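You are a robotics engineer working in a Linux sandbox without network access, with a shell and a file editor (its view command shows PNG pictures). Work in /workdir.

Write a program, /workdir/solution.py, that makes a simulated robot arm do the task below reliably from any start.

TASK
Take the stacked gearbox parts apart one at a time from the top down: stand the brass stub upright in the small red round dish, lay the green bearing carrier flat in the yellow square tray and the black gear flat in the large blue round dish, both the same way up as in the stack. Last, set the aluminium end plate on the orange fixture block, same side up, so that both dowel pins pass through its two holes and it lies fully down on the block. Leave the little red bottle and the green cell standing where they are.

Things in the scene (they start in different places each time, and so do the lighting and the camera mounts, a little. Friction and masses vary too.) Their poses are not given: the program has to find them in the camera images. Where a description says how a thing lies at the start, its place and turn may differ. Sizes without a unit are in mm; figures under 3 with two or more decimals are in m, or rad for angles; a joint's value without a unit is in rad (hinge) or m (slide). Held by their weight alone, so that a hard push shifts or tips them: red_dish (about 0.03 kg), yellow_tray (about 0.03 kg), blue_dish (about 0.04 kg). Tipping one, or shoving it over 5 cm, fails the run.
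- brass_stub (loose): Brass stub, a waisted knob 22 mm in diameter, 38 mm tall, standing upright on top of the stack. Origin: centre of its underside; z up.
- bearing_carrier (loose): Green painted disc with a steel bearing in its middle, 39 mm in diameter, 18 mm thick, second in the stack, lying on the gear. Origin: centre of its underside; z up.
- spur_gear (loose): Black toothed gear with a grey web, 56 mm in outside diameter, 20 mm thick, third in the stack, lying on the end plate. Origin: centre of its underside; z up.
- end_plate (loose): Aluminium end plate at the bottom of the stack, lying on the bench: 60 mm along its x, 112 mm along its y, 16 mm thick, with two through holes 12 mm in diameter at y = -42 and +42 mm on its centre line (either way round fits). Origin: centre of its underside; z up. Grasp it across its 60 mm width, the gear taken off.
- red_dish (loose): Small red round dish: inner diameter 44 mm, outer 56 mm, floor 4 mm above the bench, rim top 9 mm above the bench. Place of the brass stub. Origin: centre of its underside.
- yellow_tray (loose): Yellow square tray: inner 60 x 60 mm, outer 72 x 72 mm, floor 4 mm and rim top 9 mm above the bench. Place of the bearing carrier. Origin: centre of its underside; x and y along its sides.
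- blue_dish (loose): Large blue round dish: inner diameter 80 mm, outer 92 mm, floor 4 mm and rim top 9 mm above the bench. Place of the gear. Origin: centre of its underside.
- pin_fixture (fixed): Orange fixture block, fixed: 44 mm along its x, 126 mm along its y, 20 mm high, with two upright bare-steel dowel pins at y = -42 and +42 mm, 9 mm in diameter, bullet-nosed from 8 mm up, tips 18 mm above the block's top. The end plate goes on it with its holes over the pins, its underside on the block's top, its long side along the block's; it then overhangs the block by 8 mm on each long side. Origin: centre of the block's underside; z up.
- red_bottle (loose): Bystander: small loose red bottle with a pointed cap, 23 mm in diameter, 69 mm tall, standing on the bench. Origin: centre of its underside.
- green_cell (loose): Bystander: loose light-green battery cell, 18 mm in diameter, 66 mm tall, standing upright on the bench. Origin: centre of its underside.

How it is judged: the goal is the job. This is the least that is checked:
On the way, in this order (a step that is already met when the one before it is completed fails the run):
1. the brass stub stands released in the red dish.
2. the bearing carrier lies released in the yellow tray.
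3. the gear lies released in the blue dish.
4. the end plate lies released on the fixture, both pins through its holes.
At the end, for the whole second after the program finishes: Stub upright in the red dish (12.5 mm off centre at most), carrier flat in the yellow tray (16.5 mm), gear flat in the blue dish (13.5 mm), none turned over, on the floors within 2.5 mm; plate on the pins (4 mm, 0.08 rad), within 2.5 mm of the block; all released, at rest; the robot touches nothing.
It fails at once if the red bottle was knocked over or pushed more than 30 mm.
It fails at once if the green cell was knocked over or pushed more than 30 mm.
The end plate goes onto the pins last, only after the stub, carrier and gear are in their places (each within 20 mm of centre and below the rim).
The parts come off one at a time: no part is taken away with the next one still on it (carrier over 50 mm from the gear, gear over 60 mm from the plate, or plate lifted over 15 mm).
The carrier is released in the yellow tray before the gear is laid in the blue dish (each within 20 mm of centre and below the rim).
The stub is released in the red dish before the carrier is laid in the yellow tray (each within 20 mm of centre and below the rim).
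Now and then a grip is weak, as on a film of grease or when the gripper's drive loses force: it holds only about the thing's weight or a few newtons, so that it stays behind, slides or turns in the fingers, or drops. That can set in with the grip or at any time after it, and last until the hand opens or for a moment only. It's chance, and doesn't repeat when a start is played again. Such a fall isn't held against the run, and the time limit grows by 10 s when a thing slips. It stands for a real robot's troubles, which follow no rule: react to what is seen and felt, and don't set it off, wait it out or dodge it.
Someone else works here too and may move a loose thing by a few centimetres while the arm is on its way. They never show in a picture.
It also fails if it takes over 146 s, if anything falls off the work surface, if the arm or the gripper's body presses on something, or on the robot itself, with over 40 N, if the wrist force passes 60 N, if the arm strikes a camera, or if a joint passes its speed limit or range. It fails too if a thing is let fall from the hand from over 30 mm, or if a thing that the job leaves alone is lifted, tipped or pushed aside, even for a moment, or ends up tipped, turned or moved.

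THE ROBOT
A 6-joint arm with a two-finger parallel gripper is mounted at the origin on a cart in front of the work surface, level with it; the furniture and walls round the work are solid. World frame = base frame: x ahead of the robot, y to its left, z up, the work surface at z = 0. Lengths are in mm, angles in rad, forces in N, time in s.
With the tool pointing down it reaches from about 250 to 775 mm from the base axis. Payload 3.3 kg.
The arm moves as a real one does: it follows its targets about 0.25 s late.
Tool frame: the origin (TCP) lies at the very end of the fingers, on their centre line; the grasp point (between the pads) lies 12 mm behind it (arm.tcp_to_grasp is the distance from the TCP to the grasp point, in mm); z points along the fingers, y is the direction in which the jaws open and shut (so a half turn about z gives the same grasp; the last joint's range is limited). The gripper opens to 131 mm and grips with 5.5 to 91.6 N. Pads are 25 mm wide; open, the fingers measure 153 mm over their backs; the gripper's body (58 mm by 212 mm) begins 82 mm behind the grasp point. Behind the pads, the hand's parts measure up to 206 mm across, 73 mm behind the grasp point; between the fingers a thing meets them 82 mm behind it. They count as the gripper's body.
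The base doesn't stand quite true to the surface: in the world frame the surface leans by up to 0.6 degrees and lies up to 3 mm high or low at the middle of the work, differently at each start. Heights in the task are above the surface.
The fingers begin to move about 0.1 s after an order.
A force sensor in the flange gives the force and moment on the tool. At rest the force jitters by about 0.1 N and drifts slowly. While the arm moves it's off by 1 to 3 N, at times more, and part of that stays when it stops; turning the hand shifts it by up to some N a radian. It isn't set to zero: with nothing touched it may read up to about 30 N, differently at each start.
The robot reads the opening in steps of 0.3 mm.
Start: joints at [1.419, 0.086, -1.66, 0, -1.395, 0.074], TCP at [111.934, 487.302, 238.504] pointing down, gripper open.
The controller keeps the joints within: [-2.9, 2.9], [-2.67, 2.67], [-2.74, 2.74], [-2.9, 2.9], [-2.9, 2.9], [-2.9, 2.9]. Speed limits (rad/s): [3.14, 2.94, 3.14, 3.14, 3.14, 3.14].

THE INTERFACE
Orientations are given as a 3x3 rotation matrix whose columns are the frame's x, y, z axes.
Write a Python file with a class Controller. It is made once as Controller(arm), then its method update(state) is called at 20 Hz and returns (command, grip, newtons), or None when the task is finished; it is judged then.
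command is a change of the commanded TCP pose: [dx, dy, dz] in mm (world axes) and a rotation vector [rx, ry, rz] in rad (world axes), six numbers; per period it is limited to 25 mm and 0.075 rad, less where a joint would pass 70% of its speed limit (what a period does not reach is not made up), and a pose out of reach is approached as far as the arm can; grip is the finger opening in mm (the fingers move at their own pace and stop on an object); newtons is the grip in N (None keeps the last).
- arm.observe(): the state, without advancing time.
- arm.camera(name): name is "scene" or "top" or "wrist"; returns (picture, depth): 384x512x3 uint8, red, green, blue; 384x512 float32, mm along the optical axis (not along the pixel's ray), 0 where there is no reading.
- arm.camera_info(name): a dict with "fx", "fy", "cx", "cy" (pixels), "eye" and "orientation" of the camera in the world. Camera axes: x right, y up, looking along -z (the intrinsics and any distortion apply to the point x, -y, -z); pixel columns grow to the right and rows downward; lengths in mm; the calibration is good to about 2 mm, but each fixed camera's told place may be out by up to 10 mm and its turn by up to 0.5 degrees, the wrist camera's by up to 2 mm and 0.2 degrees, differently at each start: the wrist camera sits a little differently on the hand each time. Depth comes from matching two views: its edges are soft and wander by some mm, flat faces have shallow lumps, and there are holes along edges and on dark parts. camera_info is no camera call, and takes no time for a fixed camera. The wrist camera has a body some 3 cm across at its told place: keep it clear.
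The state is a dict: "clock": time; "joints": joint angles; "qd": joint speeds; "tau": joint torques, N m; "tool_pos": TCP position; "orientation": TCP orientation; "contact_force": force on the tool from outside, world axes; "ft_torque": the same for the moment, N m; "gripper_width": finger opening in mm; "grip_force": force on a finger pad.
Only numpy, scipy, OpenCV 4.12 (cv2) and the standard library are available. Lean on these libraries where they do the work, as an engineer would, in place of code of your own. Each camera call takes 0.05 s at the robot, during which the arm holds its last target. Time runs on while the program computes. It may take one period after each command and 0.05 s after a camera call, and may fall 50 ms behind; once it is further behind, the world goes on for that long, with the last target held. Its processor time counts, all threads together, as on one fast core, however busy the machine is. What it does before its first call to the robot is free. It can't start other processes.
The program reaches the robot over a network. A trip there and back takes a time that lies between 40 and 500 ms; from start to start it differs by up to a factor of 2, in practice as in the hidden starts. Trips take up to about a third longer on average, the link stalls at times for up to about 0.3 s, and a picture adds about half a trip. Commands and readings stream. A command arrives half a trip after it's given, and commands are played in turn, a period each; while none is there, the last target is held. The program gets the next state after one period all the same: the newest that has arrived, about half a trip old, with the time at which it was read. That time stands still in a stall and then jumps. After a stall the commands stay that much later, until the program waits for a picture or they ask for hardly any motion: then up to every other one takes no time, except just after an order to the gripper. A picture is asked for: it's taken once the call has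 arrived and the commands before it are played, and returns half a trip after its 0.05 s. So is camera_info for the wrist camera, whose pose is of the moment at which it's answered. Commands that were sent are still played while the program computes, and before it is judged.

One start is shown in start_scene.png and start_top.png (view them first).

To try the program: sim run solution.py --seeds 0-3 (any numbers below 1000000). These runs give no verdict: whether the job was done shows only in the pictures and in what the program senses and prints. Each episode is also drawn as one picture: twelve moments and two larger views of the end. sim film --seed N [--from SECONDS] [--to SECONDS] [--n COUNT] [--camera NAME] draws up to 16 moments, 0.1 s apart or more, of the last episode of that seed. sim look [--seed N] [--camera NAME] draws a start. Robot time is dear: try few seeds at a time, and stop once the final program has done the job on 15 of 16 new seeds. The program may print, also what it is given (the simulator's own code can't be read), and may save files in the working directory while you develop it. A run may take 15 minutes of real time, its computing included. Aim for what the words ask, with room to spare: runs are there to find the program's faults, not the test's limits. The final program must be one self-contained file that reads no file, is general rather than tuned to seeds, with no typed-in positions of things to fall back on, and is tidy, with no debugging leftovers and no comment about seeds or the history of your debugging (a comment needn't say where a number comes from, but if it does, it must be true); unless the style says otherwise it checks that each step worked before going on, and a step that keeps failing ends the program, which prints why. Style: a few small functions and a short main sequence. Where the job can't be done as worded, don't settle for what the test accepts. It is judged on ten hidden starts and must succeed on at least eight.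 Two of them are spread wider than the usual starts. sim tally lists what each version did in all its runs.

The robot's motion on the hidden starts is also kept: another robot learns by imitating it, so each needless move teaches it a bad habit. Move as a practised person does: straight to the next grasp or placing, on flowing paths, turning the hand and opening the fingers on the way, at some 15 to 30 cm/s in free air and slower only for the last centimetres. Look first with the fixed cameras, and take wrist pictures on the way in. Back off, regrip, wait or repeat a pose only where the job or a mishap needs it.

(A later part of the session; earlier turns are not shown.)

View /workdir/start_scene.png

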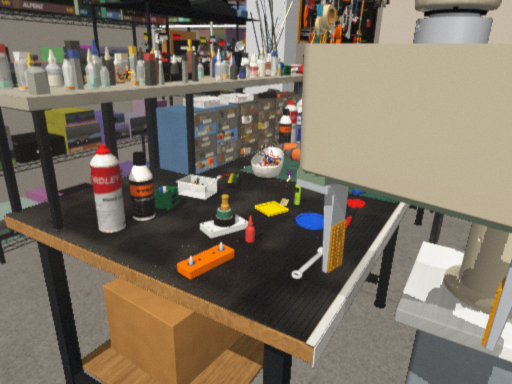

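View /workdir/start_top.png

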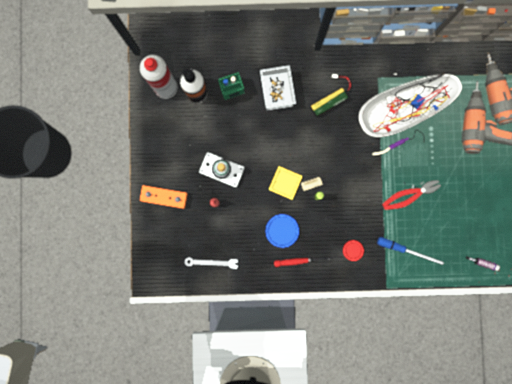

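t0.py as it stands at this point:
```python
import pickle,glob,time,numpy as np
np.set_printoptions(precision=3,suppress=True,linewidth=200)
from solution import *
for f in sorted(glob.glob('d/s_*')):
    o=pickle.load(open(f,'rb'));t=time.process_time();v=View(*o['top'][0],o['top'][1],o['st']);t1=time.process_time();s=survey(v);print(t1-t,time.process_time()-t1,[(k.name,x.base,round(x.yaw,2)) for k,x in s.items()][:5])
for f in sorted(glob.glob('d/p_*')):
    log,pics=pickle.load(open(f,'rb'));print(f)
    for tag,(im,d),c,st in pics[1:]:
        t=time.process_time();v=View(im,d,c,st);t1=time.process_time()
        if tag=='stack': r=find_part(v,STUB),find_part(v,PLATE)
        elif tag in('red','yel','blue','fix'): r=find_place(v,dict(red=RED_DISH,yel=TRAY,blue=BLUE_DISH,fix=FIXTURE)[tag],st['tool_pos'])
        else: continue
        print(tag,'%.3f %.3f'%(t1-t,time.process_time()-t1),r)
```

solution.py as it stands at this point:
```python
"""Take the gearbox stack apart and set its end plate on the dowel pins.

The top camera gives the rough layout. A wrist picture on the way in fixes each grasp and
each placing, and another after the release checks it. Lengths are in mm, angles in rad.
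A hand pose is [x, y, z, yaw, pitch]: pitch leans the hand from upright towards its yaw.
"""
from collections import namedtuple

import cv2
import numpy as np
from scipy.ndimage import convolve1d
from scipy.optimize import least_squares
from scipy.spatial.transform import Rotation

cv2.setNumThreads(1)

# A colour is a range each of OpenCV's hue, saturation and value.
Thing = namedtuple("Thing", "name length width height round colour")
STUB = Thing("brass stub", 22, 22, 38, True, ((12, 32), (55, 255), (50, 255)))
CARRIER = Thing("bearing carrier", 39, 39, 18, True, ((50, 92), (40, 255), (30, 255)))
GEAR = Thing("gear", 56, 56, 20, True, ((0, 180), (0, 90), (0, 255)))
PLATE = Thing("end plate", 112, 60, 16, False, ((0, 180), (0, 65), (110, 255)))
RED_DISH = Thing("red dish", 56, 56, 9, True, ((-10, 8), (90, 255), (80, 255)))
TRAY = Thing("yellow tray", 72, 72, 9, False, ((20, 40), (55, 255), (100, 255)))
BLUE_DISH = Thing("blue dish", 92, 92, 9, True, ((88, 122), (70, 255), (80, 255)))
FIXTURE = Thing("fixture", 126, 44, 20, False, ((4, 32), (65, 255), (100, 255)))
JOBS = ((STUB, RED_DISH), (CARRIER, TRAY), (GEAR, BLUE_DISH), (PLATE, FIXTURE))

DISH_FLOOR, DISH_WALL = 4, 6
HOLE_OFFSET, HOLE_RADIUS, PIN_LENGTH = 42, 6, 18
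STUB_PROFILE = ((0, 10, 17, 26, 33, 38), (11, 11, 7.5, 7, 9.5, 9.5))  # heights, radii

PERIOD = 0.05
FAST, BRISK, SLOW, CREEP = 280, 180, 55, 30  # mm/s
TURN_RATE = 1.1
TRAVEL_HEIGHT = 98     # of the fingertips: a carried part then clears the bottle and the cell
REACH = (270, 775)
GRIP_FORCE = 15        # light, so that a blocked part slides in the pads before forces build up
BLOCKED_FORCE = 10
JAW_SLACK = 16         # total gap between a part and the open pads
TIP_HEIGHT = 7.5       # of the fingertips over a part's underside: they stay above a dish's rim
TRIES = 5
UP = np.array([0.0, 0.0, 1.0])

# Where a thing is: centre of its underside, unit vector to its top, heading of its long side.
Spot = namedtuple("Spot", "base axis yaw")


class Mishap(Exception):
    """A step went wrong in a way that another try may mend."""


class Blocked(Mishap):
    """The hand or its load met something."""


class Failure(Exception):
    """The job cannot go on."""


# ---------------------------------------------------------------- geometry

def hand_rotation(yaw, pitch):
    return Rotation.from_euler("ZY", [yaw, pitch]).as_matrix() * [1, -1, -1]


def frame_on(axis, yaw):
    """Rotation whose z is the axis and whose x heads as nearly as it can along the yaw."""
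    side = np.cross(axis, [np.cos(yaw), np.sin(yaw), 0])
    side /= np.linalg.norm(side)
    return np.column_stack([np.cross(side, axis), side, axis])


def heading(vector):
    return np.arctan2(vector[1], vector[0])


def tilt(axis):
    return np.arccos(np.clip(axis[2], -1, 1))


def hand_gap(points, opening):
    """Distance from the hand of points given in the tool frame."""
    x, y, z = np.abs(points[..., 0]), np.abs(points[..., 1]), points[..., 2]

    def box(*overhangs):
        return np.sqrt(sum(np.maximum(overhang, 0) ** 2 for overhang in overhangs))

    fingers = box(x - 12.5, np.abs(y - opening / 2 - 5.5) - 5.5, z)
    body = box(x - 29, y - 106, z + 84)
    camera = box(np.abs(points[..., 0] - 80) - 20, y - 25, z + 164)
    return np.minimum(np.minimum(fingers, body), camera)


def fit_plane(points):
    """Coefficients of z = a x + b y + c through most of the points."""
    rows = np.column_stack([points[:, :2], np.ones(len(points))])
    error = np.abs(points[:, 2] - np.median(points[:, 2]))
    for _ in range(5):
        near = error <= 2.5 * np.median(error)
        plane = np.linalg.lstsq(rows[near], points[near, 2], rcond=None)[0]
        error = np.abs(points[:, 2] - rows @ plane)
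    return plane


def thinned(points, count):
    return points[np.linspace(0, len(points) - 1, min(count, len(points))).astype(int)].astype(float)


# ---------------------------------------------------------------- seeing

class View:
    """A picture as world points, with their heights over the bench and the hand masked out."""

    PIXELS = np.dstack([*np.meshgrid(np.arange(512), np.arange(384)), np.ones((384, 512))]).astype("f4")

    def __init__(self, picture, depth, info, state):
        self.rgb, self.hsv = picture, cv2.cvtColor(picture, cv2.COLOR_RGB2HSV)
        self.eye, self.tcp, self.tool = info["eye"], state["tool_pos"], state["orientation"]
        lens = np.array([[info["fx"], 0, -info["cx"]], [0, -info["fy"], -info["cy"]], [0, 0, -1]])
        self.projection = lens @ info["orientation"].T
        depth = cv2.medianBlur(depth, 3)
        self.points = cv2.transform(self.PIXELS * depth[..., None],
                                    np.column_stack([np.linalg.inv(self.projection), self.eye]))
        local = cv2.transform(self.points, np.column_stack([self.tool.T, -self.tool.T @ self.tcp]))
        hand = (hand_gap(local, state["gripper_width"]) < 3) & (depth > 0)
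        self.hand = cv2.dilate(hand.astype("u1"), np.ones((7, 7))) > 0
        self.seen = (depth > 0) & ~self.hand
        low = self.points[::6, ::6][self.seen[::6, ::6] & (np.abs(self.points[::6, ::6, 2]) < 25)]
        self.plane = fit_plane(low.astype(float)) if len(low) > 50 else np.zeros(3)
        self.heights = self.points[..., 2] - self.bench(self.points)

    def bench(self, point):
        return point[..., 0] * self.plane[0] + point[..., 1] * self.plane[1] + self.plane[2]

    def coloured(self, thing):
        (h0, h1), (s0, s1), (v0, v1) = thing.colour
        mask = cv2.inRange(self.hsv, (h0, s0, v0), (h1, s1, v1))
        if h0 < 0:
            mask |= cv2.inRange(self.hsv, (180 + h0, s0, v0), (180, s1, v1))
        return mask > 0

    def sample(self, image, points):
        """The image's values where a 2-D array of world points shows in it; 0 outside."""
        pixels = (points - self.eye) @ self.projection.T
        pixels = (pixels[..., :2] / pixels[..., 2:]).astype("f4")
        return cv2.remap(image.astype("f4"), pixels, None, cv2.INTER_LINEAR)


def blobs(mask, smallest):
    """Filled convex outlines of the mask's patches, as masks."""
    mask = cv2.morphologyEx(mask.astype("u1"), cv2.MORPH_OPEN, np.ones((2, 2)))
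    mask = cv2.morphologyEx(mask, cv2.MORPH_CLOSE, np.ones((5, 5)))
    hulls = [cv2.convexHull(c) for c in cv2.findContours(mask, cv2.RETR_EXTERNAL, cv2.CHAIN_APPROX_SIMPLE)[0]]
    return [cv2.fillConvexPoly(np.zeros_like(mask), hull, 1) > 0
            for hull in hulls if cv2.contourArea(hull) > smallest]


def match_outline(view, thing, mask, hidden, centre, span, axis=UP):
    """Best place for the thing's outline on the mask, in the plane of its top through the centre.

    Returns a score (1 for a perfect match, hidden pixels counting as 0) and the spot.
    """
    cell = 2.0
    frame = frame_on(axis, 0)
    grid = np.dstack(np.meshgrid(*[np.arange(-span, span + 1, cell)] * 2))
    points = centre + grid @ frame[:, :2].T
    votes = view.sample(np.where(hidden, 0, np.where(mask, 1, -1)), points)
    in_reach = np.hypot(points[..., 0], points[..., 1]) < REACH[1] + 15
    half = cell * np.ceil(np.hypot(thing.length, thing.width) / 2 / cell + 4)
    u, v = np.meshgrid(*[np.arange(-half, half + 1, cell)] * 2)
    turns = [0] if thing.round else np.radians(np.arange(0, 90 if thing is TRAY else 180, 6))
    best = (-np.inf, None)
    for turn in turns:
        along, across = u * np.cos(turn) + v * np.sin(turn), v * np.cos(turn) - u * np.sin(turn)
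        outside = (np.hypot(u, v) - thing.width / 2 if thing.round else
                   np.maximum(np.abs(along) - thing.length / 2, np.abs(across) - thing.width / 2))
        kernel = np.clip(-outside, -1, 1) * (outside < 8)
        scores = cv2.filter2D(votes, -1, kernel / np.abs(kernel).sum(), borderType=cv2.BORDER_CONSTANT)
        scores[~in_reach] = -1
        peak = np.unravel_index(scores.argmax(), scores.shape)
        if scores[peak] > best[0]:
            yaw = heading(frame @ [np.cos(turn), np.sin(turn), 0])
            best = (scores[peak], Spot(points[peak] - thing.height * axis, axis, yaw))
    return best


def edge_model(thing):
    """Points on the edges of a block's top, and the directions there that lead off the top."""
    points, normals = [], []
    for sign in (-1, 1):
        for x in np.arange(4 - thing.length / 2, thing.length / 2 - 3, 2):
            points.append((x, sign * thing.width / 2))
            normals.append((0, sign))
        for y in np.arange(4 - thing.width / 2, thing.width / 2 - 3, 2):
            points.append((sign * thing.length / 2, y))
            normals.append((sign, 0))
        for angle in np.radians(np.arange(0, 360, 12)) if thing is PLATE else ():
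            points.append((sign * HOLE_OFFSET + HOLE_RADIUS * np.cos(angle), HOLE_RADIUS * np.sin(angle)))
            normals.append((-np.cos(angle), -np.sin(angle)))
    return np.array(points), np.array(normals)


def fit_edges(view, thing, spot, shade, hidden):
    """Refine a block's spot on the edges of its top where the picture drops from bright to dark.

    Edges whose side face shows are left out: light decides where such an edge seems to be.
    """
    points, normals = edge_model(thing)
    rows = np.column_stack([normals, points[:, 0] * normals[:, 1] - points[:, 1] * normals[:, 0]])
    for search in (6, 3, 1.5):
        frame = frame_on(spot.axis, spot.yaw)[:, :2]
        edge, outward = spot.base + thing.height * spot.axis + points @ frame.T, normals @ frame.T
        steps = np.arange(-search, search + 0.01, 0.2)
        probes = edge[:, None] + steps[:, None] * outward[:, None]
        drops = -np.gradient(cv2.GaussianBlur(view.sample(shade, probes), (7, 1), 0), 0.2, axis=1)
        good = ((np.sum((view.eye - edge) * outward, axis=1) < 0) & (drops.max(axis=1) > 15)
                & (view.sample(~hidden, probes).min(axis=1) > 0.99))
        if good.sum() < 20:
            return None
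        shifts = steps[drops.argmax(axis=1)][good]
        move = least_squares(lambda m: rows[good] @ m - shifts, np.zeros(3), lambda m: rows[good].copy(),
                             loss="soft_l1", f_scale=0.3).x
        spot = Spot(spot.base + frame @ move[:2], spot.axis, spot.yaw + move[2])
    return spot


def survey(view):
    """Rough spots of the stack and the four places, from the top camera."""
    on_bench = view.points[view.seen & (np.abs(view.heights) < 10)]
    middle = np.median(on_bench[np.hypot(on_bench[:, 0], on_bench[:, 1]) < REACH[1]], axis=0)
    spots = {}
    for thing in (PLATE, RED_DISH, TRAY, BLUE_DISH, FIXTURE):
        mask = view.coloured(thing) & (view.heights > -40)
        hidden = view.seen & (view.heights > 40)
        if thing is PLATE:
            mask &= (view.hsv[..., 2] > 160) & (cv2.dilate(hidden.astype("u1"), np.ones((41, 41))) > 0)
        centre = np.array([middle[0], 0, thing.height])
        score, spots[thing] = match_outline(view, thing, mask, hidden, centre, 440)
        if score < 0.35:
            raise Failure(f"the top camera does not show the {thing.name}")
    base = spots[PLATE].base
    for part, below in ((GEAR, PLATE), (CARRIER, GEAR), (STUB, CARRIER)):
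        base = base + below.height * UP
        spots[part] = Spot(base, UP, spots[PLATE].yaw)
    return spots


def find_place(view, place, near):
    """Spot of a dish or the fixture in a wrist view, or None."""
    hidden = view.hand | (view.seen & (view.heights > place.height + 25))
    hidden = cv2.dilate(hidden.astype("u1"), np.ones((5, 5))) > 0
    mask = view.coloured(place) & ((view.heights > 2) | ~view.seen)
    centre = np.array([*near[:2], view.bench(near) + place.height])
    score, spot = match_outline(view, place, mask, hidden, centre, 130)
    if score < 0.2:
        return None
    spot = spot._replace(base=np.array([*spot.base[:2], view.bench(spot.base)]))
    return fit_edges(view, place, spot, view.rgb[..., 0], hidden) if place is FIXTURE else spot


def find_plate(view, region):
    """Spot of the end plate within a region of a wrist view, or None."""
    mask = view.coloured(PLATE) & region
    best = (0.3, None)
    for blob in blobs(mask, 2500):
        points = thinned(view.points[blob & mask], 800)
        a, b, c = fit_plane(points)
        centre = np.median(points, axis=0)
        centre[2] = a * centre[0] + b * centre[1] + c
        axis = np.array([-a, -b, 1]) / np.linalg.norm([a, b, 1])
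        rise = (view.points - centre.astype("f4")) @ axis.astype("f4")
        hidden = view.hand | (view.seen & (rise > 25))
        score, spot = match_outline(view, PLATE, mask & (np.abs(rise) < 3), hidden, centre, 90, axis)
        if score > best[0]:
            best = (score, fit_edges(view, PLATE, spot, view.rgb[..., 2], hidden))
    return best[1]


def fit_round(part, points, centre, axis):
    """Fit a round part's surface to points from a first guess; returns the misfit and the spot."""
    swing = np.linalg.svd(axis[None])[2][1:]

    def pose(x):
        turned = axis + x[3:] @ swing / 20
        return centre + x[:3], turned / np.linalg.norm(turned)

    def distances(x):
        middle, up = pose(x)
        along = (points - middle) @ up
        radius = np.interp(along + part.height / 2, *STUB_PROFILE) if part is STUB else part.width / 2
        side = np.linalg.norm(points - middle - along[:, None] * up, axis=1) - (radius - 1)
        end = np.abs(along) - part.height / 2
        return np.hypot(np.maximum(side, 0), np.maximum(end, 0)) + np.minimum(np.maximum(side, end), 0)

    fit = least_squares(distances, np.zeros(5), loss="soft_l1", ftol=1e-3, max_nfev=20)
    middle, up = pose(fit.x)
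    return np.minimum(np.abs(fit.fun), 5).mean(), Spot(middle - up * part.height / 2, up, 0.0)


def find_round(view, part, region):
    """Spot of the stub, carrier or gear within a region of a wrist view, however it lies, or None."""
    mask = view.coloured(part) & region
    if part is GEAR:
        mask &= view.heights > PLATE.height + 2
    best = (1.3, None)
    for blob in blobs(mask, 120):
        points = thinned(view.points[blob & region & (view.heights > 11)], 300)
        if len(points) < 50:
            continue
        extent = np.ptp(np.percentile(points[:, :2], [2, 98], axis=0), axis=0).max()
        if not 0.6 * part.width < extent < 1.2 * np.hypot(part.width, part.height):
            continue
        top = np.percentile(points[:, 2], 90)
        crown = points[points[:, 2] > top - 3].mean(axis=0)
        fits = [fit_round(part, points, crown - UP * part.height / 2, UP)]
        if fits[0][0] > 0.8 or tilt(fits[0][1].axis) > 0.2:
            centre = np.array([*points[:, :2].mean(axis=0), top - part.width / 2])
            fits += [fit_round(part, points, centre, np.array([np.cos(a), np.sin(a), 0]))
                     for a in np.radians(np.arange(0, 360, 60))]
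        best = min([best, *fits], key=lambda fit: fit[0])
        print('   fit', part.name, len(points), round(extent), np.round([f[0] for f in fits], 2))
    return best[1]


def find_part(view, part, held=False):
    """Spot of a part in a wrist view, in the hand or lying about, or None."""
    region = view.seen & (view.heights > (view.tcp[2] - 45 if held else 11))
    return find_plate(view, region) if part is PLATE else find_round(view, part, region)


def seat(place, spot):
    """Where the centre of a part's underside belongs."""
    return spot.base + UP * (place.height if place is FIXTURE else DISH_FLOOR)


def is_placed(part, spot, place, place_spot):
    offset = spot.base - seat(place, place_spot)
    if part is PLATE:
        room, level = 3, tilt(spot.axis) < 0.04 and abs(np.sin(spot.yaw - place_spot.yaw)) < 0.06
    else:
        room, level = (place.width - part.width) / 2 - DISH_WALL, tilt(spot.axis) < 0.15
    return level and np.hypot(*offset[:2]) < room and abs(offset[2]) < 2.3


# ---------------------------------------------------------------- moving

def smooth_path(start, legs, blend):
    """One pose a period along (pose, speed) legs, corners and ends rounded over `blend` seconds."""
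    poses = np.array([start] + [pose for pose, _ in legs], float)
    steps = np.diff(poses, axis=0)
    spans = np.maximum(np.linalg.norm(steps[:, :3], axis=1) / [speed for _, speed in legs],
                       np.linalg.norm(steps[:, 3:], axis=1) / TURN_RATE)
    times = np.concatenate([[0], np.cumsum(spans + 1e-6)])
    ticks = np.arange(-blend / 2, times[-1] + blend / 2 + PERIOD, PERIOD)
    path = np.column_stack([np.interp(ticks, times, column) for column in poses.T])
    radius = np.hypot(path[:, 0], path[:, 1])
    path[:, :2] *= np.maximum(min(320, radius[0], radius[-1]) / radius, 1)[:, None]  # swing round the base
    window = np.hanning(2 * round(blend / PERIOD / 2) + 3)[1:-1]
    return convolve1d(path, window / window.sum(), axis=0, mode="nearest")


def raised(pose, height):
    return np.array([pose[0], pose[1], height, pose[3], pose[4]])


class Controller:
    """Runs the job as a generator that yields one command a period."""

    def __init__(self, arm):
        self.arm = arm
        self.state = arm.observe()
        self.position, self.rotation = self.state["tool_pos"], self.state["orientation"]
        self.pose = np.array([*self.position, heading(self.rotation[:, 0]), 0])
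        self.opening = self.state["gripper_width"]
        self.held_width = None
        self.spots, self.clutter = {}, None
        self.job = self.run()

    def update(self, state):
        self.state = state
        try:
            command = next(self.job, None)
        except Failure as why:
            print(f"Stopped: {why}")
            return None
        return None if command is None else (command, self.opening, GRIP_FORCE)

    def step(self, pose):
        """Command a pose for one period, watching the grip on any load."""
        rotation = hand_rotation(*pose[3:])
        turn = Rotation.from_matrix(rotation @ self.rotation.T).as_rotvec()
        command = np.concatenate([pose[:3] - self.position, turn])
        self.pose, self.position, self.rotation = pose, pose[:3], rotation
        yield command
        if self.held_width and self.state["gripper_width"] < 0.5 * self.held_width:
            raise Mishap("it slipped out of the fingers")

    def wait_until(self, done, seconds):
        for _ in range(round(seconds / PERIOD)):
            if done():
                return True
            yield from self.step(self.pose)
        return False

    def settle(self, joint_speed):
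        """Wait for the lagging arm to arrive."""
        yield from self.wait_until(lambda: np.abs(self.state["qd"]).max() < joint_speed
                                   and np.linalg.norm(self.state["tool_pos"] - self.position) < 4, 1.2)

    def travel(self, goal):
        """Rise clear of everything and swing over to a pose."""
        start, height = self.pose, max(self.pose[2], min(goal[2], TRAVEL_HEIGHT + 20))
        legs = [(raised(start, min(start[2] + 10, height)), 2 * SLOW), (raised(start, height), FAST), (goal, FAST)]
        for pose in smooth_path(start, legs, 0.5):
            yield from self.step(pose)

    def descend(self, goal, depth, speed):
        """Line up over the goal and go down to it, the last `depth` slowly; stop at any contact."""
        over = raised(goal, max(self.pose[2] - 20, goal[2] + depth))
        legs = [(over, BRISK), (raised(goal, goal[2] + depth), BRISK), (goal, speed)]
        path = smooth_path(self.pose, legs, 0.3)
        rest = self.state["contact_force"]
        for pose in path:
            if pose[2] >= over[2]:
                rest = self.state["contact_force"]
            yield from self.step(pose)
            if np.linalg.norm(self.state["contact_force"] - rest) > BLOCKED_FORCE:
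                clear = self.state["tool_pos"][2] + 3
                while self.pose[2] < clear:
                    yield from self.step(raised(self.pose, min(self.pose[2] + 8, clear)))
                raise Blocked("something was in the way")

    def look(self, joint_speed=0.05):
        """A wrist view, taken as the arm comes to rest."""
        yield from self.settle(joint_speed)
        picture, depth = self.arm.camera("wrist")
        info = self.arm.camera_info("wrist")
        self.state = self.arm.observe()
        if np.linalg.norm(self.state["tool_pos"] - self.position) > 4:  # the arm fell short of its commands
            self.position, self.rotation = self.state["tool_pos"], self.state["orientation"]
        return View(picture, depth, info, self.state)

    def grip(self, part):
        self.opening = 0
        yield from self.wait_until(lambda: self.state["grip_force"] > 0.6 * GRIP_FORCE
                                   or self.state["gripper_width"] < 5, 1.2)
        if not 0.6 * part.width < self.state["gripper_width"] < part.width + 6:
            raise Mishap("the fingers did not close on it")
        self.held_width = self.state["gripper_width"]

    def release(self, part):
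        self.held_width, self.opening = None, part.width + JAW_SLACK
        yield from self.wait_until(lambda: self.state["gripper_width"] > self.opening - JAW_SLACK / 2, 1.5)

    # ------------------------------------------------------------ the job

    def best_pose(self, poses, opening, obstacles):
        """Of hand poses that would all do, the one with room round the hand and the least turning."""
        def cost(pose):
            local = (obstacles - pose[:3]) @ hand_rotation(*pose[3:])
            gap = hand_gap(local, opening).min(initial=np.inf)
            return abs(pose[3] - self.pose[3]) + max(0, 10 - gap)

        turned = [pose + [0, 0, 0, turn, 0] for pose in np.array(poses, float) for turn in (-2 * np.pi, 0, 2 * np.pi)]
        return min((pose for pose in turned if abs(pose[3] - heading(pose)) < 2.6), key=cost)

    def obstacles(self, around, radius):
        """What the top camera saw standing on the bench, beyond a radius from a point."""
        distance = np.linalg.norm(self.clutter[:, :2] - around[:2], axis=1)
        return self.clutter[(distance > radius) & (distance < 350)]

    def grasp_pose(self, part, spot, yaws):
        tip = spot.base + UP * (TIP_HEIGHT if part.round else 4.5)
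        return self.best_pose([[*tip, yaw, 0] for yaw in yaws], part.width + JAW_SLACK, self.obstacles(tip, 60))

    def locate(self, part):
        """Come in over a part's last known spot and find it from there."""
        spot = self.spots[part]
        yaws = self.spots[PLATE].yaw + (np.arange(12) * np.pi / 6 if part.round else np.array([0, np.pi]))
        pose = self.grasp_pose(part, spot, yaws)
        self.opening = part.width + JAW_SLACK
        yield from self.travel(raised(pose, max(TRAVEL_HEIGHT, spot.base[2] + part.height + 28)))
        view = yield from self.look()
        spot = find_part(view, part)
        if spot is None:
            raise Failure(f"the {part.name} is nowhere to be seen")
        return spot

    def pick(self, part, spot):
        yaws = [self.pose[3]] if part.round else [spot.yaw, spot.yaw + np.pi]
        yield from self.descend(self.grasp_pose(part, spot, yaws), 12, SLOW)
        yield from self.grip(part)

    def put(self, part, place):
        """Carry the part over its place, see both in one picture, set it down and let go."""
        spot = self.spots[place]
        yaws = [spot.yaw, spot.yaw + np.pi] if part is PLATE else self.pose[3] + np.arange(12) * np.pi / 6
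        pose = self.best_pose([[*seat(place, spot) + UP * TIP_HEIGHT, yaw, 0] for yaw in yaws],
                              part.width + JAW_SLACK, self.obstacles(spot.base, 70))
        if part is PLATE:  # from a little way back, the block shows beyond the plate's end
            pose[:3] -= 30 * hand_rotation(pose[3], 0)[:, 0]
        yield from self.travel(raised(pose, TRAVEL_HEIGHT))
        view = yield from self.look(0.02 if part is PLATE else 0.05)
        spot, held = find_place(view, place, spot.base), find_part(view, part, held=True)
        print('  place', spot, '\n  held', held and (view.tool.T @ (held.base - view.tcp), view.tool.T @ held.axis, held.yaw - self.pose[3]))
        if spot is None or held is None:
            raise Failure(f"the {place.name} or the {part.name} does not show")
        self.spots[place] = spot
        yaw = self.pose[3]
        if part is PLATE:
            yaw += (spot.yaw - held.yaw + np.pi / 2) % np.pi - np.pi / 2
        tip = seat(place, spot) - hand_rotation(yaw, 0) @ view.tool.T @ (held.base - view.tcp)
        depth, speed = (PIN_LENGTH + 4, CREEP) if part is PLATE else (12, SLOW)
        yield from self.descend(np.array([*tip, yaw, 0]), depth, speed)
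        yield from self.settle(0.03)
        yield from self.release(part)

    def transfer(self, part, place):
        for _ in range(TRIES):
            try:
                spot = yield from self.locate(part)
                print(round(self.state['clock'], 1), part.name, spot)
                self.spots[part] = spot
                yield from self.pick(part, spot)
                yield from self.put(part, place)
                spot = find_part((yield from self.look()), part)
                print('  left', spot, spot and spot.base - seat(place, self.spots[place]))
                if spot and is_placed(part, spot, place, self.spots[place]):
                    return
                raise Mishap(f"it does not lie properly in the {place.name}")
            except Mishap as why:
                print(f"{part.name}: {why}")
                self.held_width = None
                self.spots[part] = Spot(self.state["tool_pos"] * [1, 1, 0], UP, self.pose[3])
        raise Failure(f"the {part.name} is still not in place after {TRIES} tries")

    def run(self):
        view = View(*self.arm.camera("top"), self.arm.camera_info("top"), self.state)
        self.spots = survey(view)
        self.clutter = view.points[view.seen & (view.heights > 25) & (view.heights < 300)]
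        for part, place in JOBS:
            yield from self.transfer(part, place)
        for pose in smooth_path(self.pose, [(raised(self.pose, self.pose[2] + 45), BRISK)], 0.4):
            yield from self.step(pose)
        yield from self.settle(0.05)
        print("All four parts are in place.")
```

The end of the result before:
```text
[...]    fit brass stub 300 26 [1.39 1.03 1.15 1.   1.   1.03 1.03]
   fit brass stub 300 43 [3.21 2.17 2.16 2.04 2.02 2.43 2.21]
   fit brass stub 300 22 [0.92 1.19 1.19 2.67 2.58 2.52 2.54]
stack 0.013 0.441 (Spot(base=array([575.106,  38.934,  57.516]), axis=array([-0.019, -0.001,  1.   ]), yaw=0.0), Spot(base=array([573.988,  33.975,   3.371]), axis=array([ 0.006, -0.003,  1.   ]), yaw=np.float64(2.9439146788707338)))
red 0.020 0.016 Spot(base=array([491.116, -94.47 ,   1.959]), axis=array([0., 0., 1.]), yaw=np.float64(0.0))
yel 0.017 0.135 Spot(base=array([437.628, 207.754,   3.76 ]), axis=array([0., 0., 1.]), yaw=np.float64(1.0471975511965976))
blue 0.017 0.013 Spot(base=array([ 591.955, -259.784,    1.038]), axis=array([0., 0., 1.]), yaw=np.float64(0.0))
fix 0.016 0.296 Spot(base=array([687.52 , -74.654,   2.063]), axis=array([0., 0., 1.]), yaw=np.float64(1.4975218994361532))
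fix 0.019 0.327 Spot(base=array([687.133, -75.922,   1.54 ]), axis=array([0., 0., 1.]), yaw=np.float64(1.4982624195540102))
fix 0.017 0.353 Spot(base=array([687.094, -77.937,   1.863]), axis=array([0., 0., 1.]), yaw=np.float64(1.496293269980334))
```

```bash
cd /workdir; cat > ed.py <<'E'
import re
def sub(old,new,f='solution.py'):
    s=open(f).read(); assert s.count(old)==1,(s.count(old),old); open(f,'w').write(s.replace(old,new))
def between(a,b,new,f='solution.py'):
    s=open(f).read(); i=s.index(a); j=s.index(b,i+1) if b else len(s); open(f,'w').write(s[:i]+new+s[j:])
E
python3 - <<'E'
from ed import *
between('def match_outline','def fit_edges','''def outline_kernel(thing, turn, cell):
    """Template that counts for the thing's top and against a band round it."""
    half = cell * np.ceil((np.hypot(thing.length, thing.width) / 2 + 8) / cell)
    u, v = np.meshgrid(*[np.arange(-half, half + 1, cell, dtype="f4")] * 2)
    along, across = u * np.cos(turn) + v * np.sin(turn), v * np.cos(turn) - u * np.sin(turn)
    outside = (np.hypot(u, v) - thing.width / 2 if thing.round else
               np.maximum(np.abs(along) - thing.length / 2, np.abs(across) - thing.width / 2))
    kernel = np.clip(-2 * outside / cell, -1, 1) * (outside < 10)
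    return (kernel / np.abs(kernel).sum()).astype("f4")


def match_outline(view, thing, mask, hidden, centre, span, axis=UP):
    """Best place for the thing's outline on the mask, in the plane of its top through the centre.

    Returns a score (1 for a perfect match, hidden pixels counting as 0) and the spot.
    """
    frame, turn = frame_on(axis, 0), 0
    votes = (2 * mask.astype("f4") - 1) * ~hidden
    for cell, span, turns in ((6, span, np.arange(0, 180, 15)), (1.5, 12, np.arange(-9, 10, 3))):
        turns = [0] if thing.round else turn + np.radians(turns)
        kernels = [outline_kernel(thing, turn, cell) for turn in turns]
        margin = len(kernels[0]) // 2
        ticks = cell * np.arange(-(span // cell) - margin, span // cell + margin + 1)
        points = centre + np.dstack(np.meshgrid(ticks, ticks)) @ frame[:, :2].T
        flat, points = view.sample(votes, points), points[margin:-margin, margin:-margin]
        scores = np.array([cv2.matchTemplate(flat, kernel, cv2.TM_CCORR) for kernel in kernels])
        scores[:, ~in_reach(points, 15)] = -1
        best = np.unravel_index(scores.argmax(), scores.shape)
        centre, turn = points[best[1:]], turns[best[0]]
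    return scores[best], Spot(centre - thing.height * axis, axis, heading(frame @ [np.cos(turn), np.sin(turn), 0]))


def edge_model(thing):
    """Points on the edges of a block's top, the directions that lead off it, and which are steps down."""
    radius = HOLE_RADIUS if thing is PLATE else COLLAR_RADIUS
    edges = []
    for sign in (-1, 1):
        edges += [(x, sign * thing.width / 2, 0, sign, 1) for x in range(4 - thing.length // 2, thing.length // 2 - 3, 2)]
        edges += [(sign * thing.length / 2, y, sign, 0, 1) for y in range(4 - thing.width // 2, thing.width // 2 - 3, 2)]
        edges += [(sign * PIN_OFFSET + radius * np.cos(a), radius * np.sin(a), -np.cos(a), -np.sin(a), thing is PLATE)
                  for a in np.radians(np.arange(0, 360, 10))]
    edges = np.array(edges)
    return edges[:, :2], edges[:, 2:4], edges[:, 4] > 0


''')
sub("points, normals = edge_model(thing)","points, normals, is_step = edge_model(thing)")
sub('''        good = ((np.sum((view.eye - edge) * outward, axis=1) < 0) & (drops.max(axis=1) > 15)
                & (view.sample(~hidden, probes).min(axis=1) > 0.99))''','''        side_shows = is_step & (np.sum((view.eye - edge) * outward, axis=1) > 0)
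        good = ~side_shows & (drops.max(axis=1) > 15) & (view.sample(hidden, probes).max(axis=1) == 0)''')
sub("HOLE_OFFSET, HOLE_RADIUS, PIN_LENGTH = 42, 6, 18","PIN_OFFSET, PIN_LENGTH, HOLE_RADIUS = 42, 18, 6\nCOLLAR_RADIUS = 7.5    # of the grey ring round each pin's foot")
sub('''    return fit_edges(view, place, spot, view.rgb[..., 0], hidden) if place is FIXTURE else spot''','''    if place is FIXTURE:
        return fit_edges(view, place, spot, view.rgb[..., 0].astype("f4") - view.rgb[..., 2], hidden)
    return spot''')
sub('''def hand_gap(''','''def in_reach(points, margin=0):
    radius = np.hypot(points[..., 0], points[..., 1])
    return (radius > REACH[0] - margin) & (radius < REACH[1] + margin)


def hand_gap(''')
sub('''    on_bench = view.points[view.seen & (np.abs(view.heights) < 10)]
    middle = np.median(on_bench[np.hypot(on_bench[:, 0], on_bench[:, 1]) < REACH[1]], axis=0)
''','')
sub('''        centre = np.array([middle[0], 0, thing.height])
        score, spots[thing] = match_outline(view, thing, mask, hidden, centre, 440)
''','''        centre = np.array([np.mean(REACH), 0, thing.height])
        score, spots[thing] = match_outline(view, thing, mask, hidden, centre, 420)
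        print(thing.name, score)
''')
sub("(11, 11, 7.5, 7, 9.5, 9.5)","(11, 11, 7.5, 7, 9, 9)")
sub("points = thinned(view.points[blob & region & (view.heights > 11)], 300)",'''core = cv2.erode(blob.astype("u1"), np.ones((5, 5))) > 0
        points = thinned(view.points[core & region], 300)''')
sub("        if len(points) < 50:\n","        if len(points) < 50 or part is STUB and np.percentile(view.hsv[blob, 0], 25) > 27:  # the cell is greener\n")
E
cat > dbg.py <<'E'
import pickle,time,numpy as np
np.set_printoptions(precision=2,suppress=True,linewidth=200)
G={'__name__':'sol'}
exec(open('/workdir/solution.py').read(),G)
PICS=[];_V=G['View']
class V(_V):
    def __init__(s,*a): PICS.append(a); super().__init__(*a)
G['View']=V
class Controller(G['Controller']):
    def __init__(s,arm):
        PICS.clear();s.log=[];s.fn='/workdir/d/r_%d.pkl'%time.time_ns();print(s.fn);super().__init__(arm)
    def update(s,st):
        r=None
        try:
            r=super().update(st); s.log.append((st,s.pose.copy(),s.opening)); return r
        finally:
            if r is None: pickle.dump((s.log,PICS),open(s.fn,'wb'))
E
OMP_NUM_THREADS=1 OPENBLAS_NUM_THREADS=1 python3 t0.py | sed 's/Spot(base=array//g; s/axis=array//g; s/np.float64//g'
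```

```text
end plate 0.5469306
red dish 0.72900575
yellow tray 0.71926665
blue dish 0.7909375
fixture 0.7420686
0.02254162300000001 0.16806536700000002 [('end plate', array([588.5,  45. ,   0. ]), (0.58)), ('red dish', array([620. , -70.5,   0. ]), (0.0)), ('yellow tray', array([ 590., -249.,    0.]), (-0.16)), ('blue dish', array([530., 162.,   0.]), (0.0)), ('fixture', array([426.5,  55.5,   0. ]), (1.26))]
end plate 0.58530504
red dish 0.73635757
yellow tray 0.8250788
blue dish 0.8409616
fixture 0.7685015
0.026141261000000027 0.16463423300000002 [('end plate', array([518., 282.,   0.]), (0.16)), ('red dish', array([549.5,  45. ,   0. ]), (0.0)), ('yellow tray', array([ 653. , -232.5,    0. ]), (0.0)), ('blue dish', array([ 510.5, -237. ,    0. ]), (0.0)), ('fixture', array([696.5,  22.5,   0. ]), (1.36))]
end plate 0.58023214
red dish 0.7086453
yellow tray 0.7898733
blue dish 0.8108048
fixture 0.69540185
0.015139652000000003 0.16590777999999995 [('end plate', array([ 405.5, -261. ,    0. ]), (0.31)), ('red dish', array([653. , 166.5,   0. ]), (0.0)), ('yellow tray', array([ 657.5, -154.5,    0. ]), (0.0)), ('blue dish', array([548., 105.,   0.]), (0.0)), ('fixture', array([ 543.5, -141. ,    0. ]), (1.31))]
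end plate 0.6065919
red dish 0.7318129
yellow tray 0.78065735
blue dish 0.81483114
fixture 0.7047154
0.014067971999999984 0.16766200799999997 [('end plate', array([579.5,  34.5,   0. ]), (2.93)), ('red dish', array([495.5, -93. ,   0. ]), (0.0)), ('yellow tray', array([446. , 211.5,   0. ]), (1.05)), ('blue dish', array([ 596. , -259.5,    0. ]), (0.0)), ('fixture', array([695., -75.,   0.]), (1.47))]
d/p_1799216652407610473.pkl
   fit brass stub 300 38 [3.38 2.64 2.68 2.8  2.79 2.61 2.62]
   fit brass stub 300 18 [0.63]
stack 0.128 0.150 (([581.551,  41.78 ,  52.698]), ([ 0.014, -0.019,  1.   ]), yaw=0.0), ([579.37 ,  40.012,  -1.426]), ([-0.001, -0.006,  1.   ]), yaw=(0.5930522345702889)))
   fit brass stub 300 17 [0.49]
stack 0.017 0.069 (([581.206,  41.977,  52.408]), ([ 0.008, -0.007,  1.   ]), yaw=0.0), ([579.2  ,  40.347,  -1.731]), ([ 0.   , -0.006,  1.   ]), yaw=(0.592725352289819)))
   fit brass stub 300 18 [0.49]
stack 0.018 0.069 (([581.728,  42.086,  52.795]), ([ 0.018, -0.02 ,  1.   ]), yaw=0.0), ([579.372,  40.409,  -1.349]), ([ 0.001, -0.008,  1.   ]), yaw=(0.5944779555566452)))
   fit brass stub 195 15 [0.57]
   fit brass stub 300 18 [0.48]
stack 0.014 0.074 (([580.802,  41.543,  53.318]), ([-0.01 , -0.011,  1.   ]), yaw=0.0), ([577.997,  41.984,  -0.865]), ([-0.002, -0.002,  1.   ]), yaw=(0.5939998212942865)))
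red 0.009 0.005 ([627.83 , -83.22 ,  -2.781]), ([0., 0., 1.]), yaw=(0.0))
yel 0.009 0.025 ([ 581.409, -251.035,   -3.547]), ([0., 0., 1.]), yaw=(1.2042771838760873))
blue 0.012 0.007 ([521.16 , 157.667,  -0.732]), ([0., 0., 1.]), yaw=(0.0))
fix 0.009 0.038 ([419.684,  50.927,  -1.708]), ([0., 0., 1.]), yaw=(1.2619306368411094))
fix 0.009 0.038 ([419.416,  51.412,  -2.122]), ([0., 0., 1.]), yaw=(1.260941953471908))
fix 0.016 0.039 ([419.448,  51.035,  -1.75 ]), ([0., 0., 1.]), yaw=(1.2620412224534194))
d/p_1799216654180090506.pkl
   fit brass stub 300 17 [0.55]
stack 0.009 0.045 (([528.227, 272.213,  53.927]), ([-0.001,  0.007,  1.   ]), yaw=0.0), ([524.059, 271.351,  -0.281]), ([0.006, 0.002, 1.   ]), yaw=(0.16360919677835997)))
   fit brass stub 300 18 [0.55]
stack 0.008 0.045 (([528.414, 272.263,  53.323]), ([-0.029,  0.02 ,  0.999]), yaw=0.0), ([523.691, 271.724,  -0.687]), ([0.009, 0.001, 1.   ]), yaw=(0.16462801863786286)))
   fit brass stub 300 18 [0.57]
stack 0.008 0.044 (([527.245, 272.432,  53.737]), ([0.027, 0.035, 0.999]), yaw=0.0), ([523.573, 271.786,  -0.332]), ([0.008, 0.001, 1.   ]), yaw=(0.16454500826822627)))
   fit brass stub 300 25 [0.7]
stack 0.007 0.044 (([527.784, 271.157,  54.344]), ([-0.016,  0.018,  1.   ]), yaw=0.0), ([524.64 , 271.246,   0.26 ]), ([0.007, 0.004, 1.   ]), yaw=(0.16605768700099405)))
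red 0.009 0.005 ([556.453,  33.788,  -1.062]), ([0., 0., 1.]), yaw=(0.0))
yel 0.008 0.025 ([ 660.381, -244.583,   -1.439]), ([0., 0., 1.]), yaw=(0.0))
blue 0.010 0.006 ([ 516.403, -249.733,    0.054]), ([0., 0., 1.]), yaw=(0.0))
fix 0.008 0.038 ([702.746,  11.052,  -1.888]), ([0., 0., 1.]), yaw=(1.3382214583543537))
fix 0.010 0.039 ([702.654,  10.891,  -2.394]), ([0., 0., 1.]), yaw=(1.3365696540027778))
fix 0.009 0.038 ([703.044,  11.053,  -2.088]), ([0., 0., 1.]), yaw=(1.3414800071632453))
d/p_1799216657920086580.pkl
   fit brass stub 300 16 [0.44]
stack 0.009 0.046 (([573.341,  37.202,  57.08 ]), ([0.013, 0.017, 1.   ]), yaw=0.0), ([572.158,  33.928,   2.879]), ([ 0.003, -0.007,  1.   ]), yaw=(2.9416614146229105)))
   fit brass stub 300 17 [0.41]
stack 0.009 0.078 (([573.479,  37.634,  56.702]), ([0.023, 0.001, 1.   ]), yaw=0.0), ([572.011,  33.995,   2.392]), ([-0.002, -0.007,  1.   ]), yaw=(2.9416032014983937)))
   fit brass stub 300 18 [0.52]
stack 0.009 0.083 (([574.293,  37.738,  56.984]), ([ 0.001, -0.009,  1.   ]), yaw=0.0), ([572.288,  33.905,   2.923]), ([ 0.004, -0.008,  1.   ]), yaw=(2.943272111012628)))
   fit brass stub 264 22 [0.76]
   fit brass stub 300 40 [3.11 2.1  2.1  1.99 1.97 2.15 2.12]
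   fit brass stub 300 17 [0.54]
stack 0.007 0.095 (([574.635,  39.171,  57.506]), ([0.01 , 0.006, 1.   ]), yaw=0.0), ([573.999,  33.952,   3.371]), ([ 0.006, -0.003,  1.   ]), yaw=(2.943918210477217)))
red 0.009 0.005 ([490.616, -93.97 ,   1.964]), ([0., 0., 1.]), yaw=(0.0))
yel 0.009 0.025 ([438.128, 208.754,   3.766]), ([0., 0., 1.]), yaw=(1.0471975511965976))
blue 0.009 0.007 ([ 591.455, -259.284,    1.044]), ([0., 0., 1.]), yaw=(0.0))
fix 0.009 0.039 ([687.536, -74.544,   2.061]), ([0., 0., 1.]), yaw=(1.4971350615552337))
fix 0.009 0.039 ([687.214, -74.992,   1.538]), ([0., 0., 1.]), yaw=(1.4978094200266858))
fix 0.009 0.040 ([687.326, -74.621,   1.863]), ([0., 0., 1.]), yaw=(1.496964067746672))
```

```bash
cd /workdir; cat > t1.py <<'E'
import pickle,glob,time,numpy as np
from solution import *
F=sorted(glob.glob('d/p_*'));o=[]
for f in (F[0],F[2]):
    tag,(im,d),c,st=pickle.load(open(f,'rb'))[1][6]
    v=View(im,d,c,st);m=v.coloured(STUB)&v.seen&(v.heights>11);im=im[...,::-1].copy()
    for b in blobs(m,120):
        print(b.sum(),np.percentile(v.hsv[b],[25,50],axis=0),np.median(v.points[b],axis=0))
        cv2.drawContours(im,cv2.findContours(b.astype('u1'),0,1)[0],-1,(255,0,255))
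    cv2.drawContours(im,cv2.findContours(v.hand.astype('u1'),0,1)[0],-1,(255,255,0))
    o.append(im)
cv2.imwrite('m.png',cv2.resize(np.hstack(o),None,fx=1.6,fy=1.6))
E
python3 t1.py
```

View /workdir/m.png

```text
388 [[ 27. 106. 255.]
 [ 27. 107. 255.]] [434.11664   46.243515  19.419281]
1484 [[ 19.  71. 185.]
 [ 26.  93. 254.]] [582.1642   38.99964  87.71377]
477 [[ 22. 108. 255.]
 [ 27. 108. 255.]] [672.02167  -86.37844   22.532942]
2377 [[ 14. 105. 213.]
 [ 25. 107. 251.]] [689.14764  -15.507239  22.802204]
1514 [[ 19. 126. 186.]
 [ 19. 128. 197.]] [576.4281    42.236588  90.64543 ]
```

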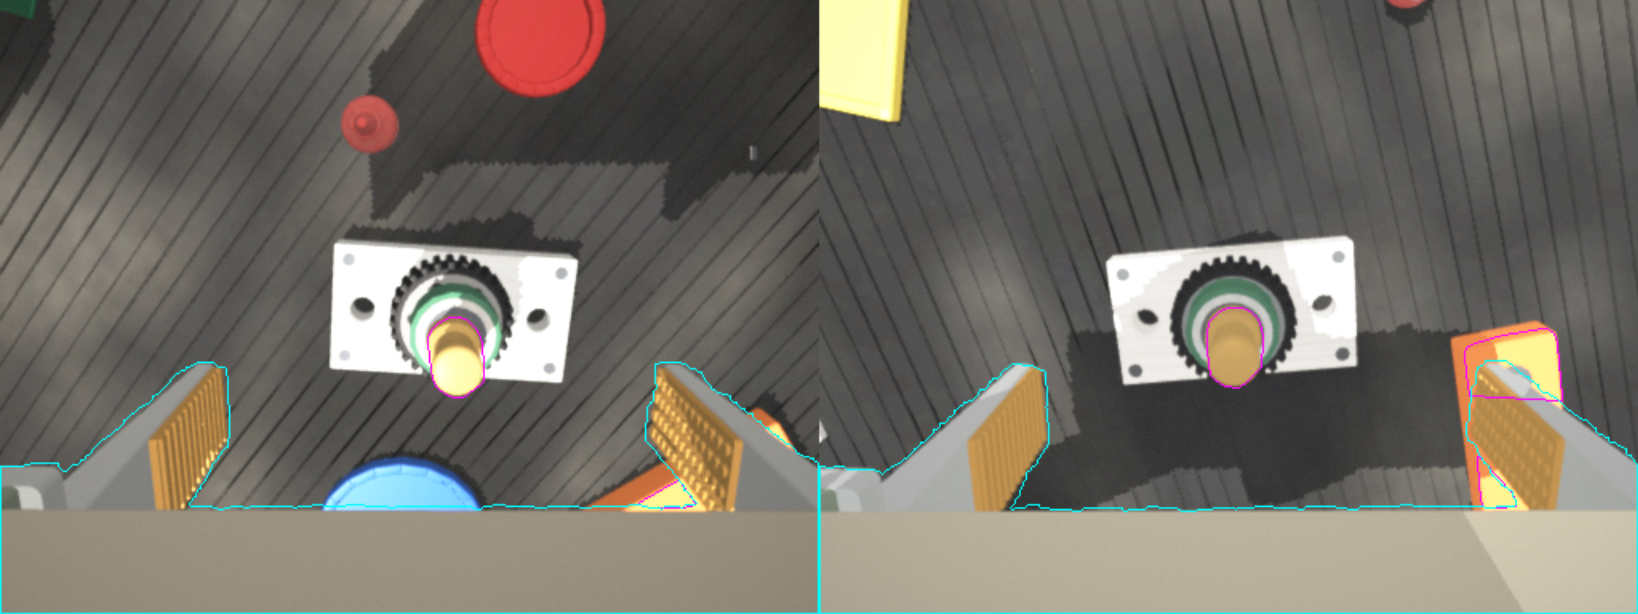

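```bash
cd /workdir; python3 - <<'E'
from ed import *
sub("        best = min([best, *fits], key=lambda fit: fit[0])\n",'''        misfit, spot = min(fits, key=lambda fit: fit[0])
        lowest = (spot.base[2] + min(0, part.height * spot.axis[2]) - np.sin(tilt(spot.axis)) * part.width / 2)
        if misfit < best[0] and lowest > view.bench(spot.base) - 5:
            best = (misfit, spot)
''')
sub("        print(thing.name, score)\n","")
E
sim run dbg.py --seeds 0-2 | sed 's/Spot(base=array//g; s/axis=array//g; s/np.float64//g'
```

```text
seed 0: ran (37.78 s, 0.39 s of it while the program computed)
  peaks (forces smoothed over 0.04 s; joint_speed as a share of its limit): {'wrist_N': 11.3, 'joint_speed': 0.46}
  printed:
    /workdir/d/r_1799217334677985570.pkl
       fit brass stub 300 50 [4.41 3.65 3.67 3.67 3.56 3.65 3.65]
       fit brass stub 300 17 [0.46]
    3.7 brass stub ([575.63,  38.83,  56.9 ]), ([0.01, 0.01, 1.  ]), yaw=0.0)
       fit brass stub 300 18 [0.34]
      place ([491.  , -93.  ,   1.98]), ([0., 0., 1.]), yaw=(0.0)) 
      held (array([0.1 , 0.51, 8.99]), array([ 0.  ,  0.02, -1.  ]), (-1.3613568165555767))
       fit brass stub 300 16 [0.45]
      left ([492.04, -92.48,   6.26]), ([0.02, 0.01, 1.  ]), yaw=0.0) [1.04 0.52 0.28]
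       fit bearing carrier 300 35 [0.3]
    10.4 bearing carrier ([574.96,  38.98,  39.74]), ([ 0., -0.,  1.]), yaw=0.0)
    bearing carrier: it slipped out of the fingers
       fit bearing carrier 300 36 [0.32]
    13.3 bearing carrier ([570.09,  37.84,  40.12]), ([0., 0., 1.]), yaw=0.0)
       fit bearing carrier 300 26 [0.31]
      place ([438.5 , 211.5 ,   3.58]), ([0., 0., 1.]), yaw=(1.0995574287564276)) 
      held (array([0.25, 1.72, 9.32]), array([ 0.07, -0.  , -1.  ]), (-1.3613568165555767))
       fit bearing carrier 300 35 [0.28]
      left ([438.62, 212.36,   8.37]), ([0.01, 0.  , 1.  ]), yaw=0.0) [0.12 0.86 0.79]
       fit gear 300 52 [0.54]
    20.4 gear ([575.09,  32.77,  19.51]), ([ 0.01, -0.  ,  1.  ]), yaw=0.0)
       fit gear 300 50 [0.39]
      place ([ 591.5 , -258.  ,    1.08]), ([0., 0., 1.]), yaw=(0.0)) 
      held (array([1.39, 1.59, 9.78]), array([-0.,  0., -1.]), (-1.3613568165555767))
       fit gear 300 50 [0.35]
      left ([ 591.51, -258.39,    5.78]), ([ 0.01, -0.01,  1.  ]), yaw=0.0) [ 0.01 -0.39  0.69]
    28.8 end plate ([572.29,  34.64,   2.85]), ([ 0.  , -0.01,  1.  ]), yaw=(2.942380769985399))
      place ([687.62, -75.38,   2.05]), ([0., 0., 1.]), yaw=(1.4947714723484467)) 
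      held (array([0.6 , 1.4 , 6.15]), array([ 0.  ,  0.01, -1.  ]), (3.1450521961674216))
      left ([687.78, -75.41,  22.74]), ([-0., -0.,  1.]), yaw=(1.4927558692043323)) [ 0.16 -0.03  0.69]
    All four parts are in place.
seed 1: ran (16.24 s, 0.32 s of it while the program computed)
  peaks (forces smoothed over 0.04 s; joint_speed as a share of its limit): {'wrist_N': 7.88, 'joint_speed': 0.18}
  printed:
    /workdir/d/r_1799217334588069273.pkl
       fit brass stub 300 17 [0.54]
    3.0 brass stub ([528.1 , 273.13,  53.6 ]), ([0.  , 0.03, 1.  ]), yaw=0.0)
       fit brass stub 300 17 [0.38]
      place ([555.5,  34.5,  -0.7]), ([0., 0., 1.]), yaw=(0.0)) 
      held (array([-0.91,  0.11,  9.08]), array([ 0.03, -0.02, -1.  ]), (-1.2042771838760873))
       fit brass stub 300 17 [0.47]
      left ([555.53,  34.87,   3.66]), ([0.02, 0.01, 1.  ]), yaw=0.0) [0.03 0.37 0.36]
       fit bearing carrier 300 35 [0.34]
    10.5 bearing carrier ([525.5 , 272.27,  36.39]), ([0.02, 0.01, 1.  ]), yaw=0.0)
      place ([ 660.5 , -244.5 ,   -1.71]), ([0., 0., 1.]), yaw=(0.05235987755982989)) 
      held None
    Stopped: the yellow tray or the bearing carrier does not show
seed 2: ran (36.34 s, 0.42 s of it while the program computed)
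  peaks (forces smoothed over 0.04 s; joint_speed as a share of its limit): {'wrist_N': 15.56, 'joint_speed': 0.31}; upsets: ['red_dish was moved 19 mm at 3.0 s']
  printed:
    /workdir/d/r_1799217334509949293.pkl
       fit brass stub 300 20 [0.6]
    3.7 brass stub ([582.21,  41.43,  52.7 ]), ([ 0.02, -0.01,  1.  ]), yaw=0.0)
       fit brass stub 300 17 [0.4]
      place ([630.5 , -81.  ,  -2.21]), ([0., 0., 1.]), yaw=(0.0)) 
      held (array([0.27, 1.23, 9.2 ]), array([ 0.02, -0.03, -1.  ]), (-1.0995574287564276))
       fit brass stub 300 17 [0.43]
      left ([631.29, -80.53,   2.17]), ([ 0.01, -0.01,  1.  ]), yaw=0.0) [0.79 0.47 0.38]
       fit bearing carrier 300 37 [0.4]
    10.2 bearing carrier ([581.22,  40.87,  35.47]), ([-0.  ,  0.01,  1.  ]), yaw=0.0)
       fit bearing carrier 300 25 [0.32]
      place ([ 582.5 , -249.  ,   -3.59]), ([0., 0., 1.]), yaw=(1.2042771838760875)) 
      held (array([-1.02,  1.73,  9.02]), array([ 0.03,  0.  , -1.  ]), (-1.0995574287564276))
       fit bearing carrier 300 33 [0.28]
      left ([ 582.19, -248.55,    1.37]), ([ 0., -0.,  1.]), yaw=0.0) [-0.31  0.45  0.96]
       fit gear 300 53 [0.53]
    18.0 gear ([582.3 ,  40.06,  14.93]), ([-0., -0.,  1.]), yaw=0.0)
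    gear: it slipped out of the fingers
       fit gear 300 56 [0.52]
    21.1 gear ([577.44,  39.08,  15.33]), ([-0., -0.,  1.]), yaw=0.0)
       fit gear 300 50 [0.39]
      place ([521.  , 160.5 ,  -0.89]), ([0., 0., 1.]), yaw=(0.0)) 
      held (array([ 1.26, -0.64,  9.43]), array([-0., -0., -1.]), (-1.0995574287564276))
       fit gear 300 50 [0.41]
      left ([523.15, 158.89,   4.12]), ([ 0., -0.,  1.]), yaw=0.0) [ 2.15 -1.61  1.  ]
    28.0 end plate ([580.05,  39.41,  -1.28]), ([ 0., -0.,  1.]), yaw=(0.590820579382514))
      place ([419.27,  51.61,  -1.7 ]), ([0., 0., 1.]), yaw=(1.2610640608358812)) 
      held (array([1.82, 1.17, 6.45]), array([-0.,  0., -1.]), (0.0004877806684366881))
      left ([419.41,  52.04,  18.89]), ([-0.  , -0.01,  1.  ]), yaw=(1.2602589073088304)) [0.14 0.43 0.59]
    All four parts are in place.
seed 0 drawn, picture: /workdir/pics/film_10_0.png
seed 1 drawn, picture: /workdir/pics/film_10_1.png
seed 2 drawn, picture: /workdir/pics/film_10_2.png
3 run
```

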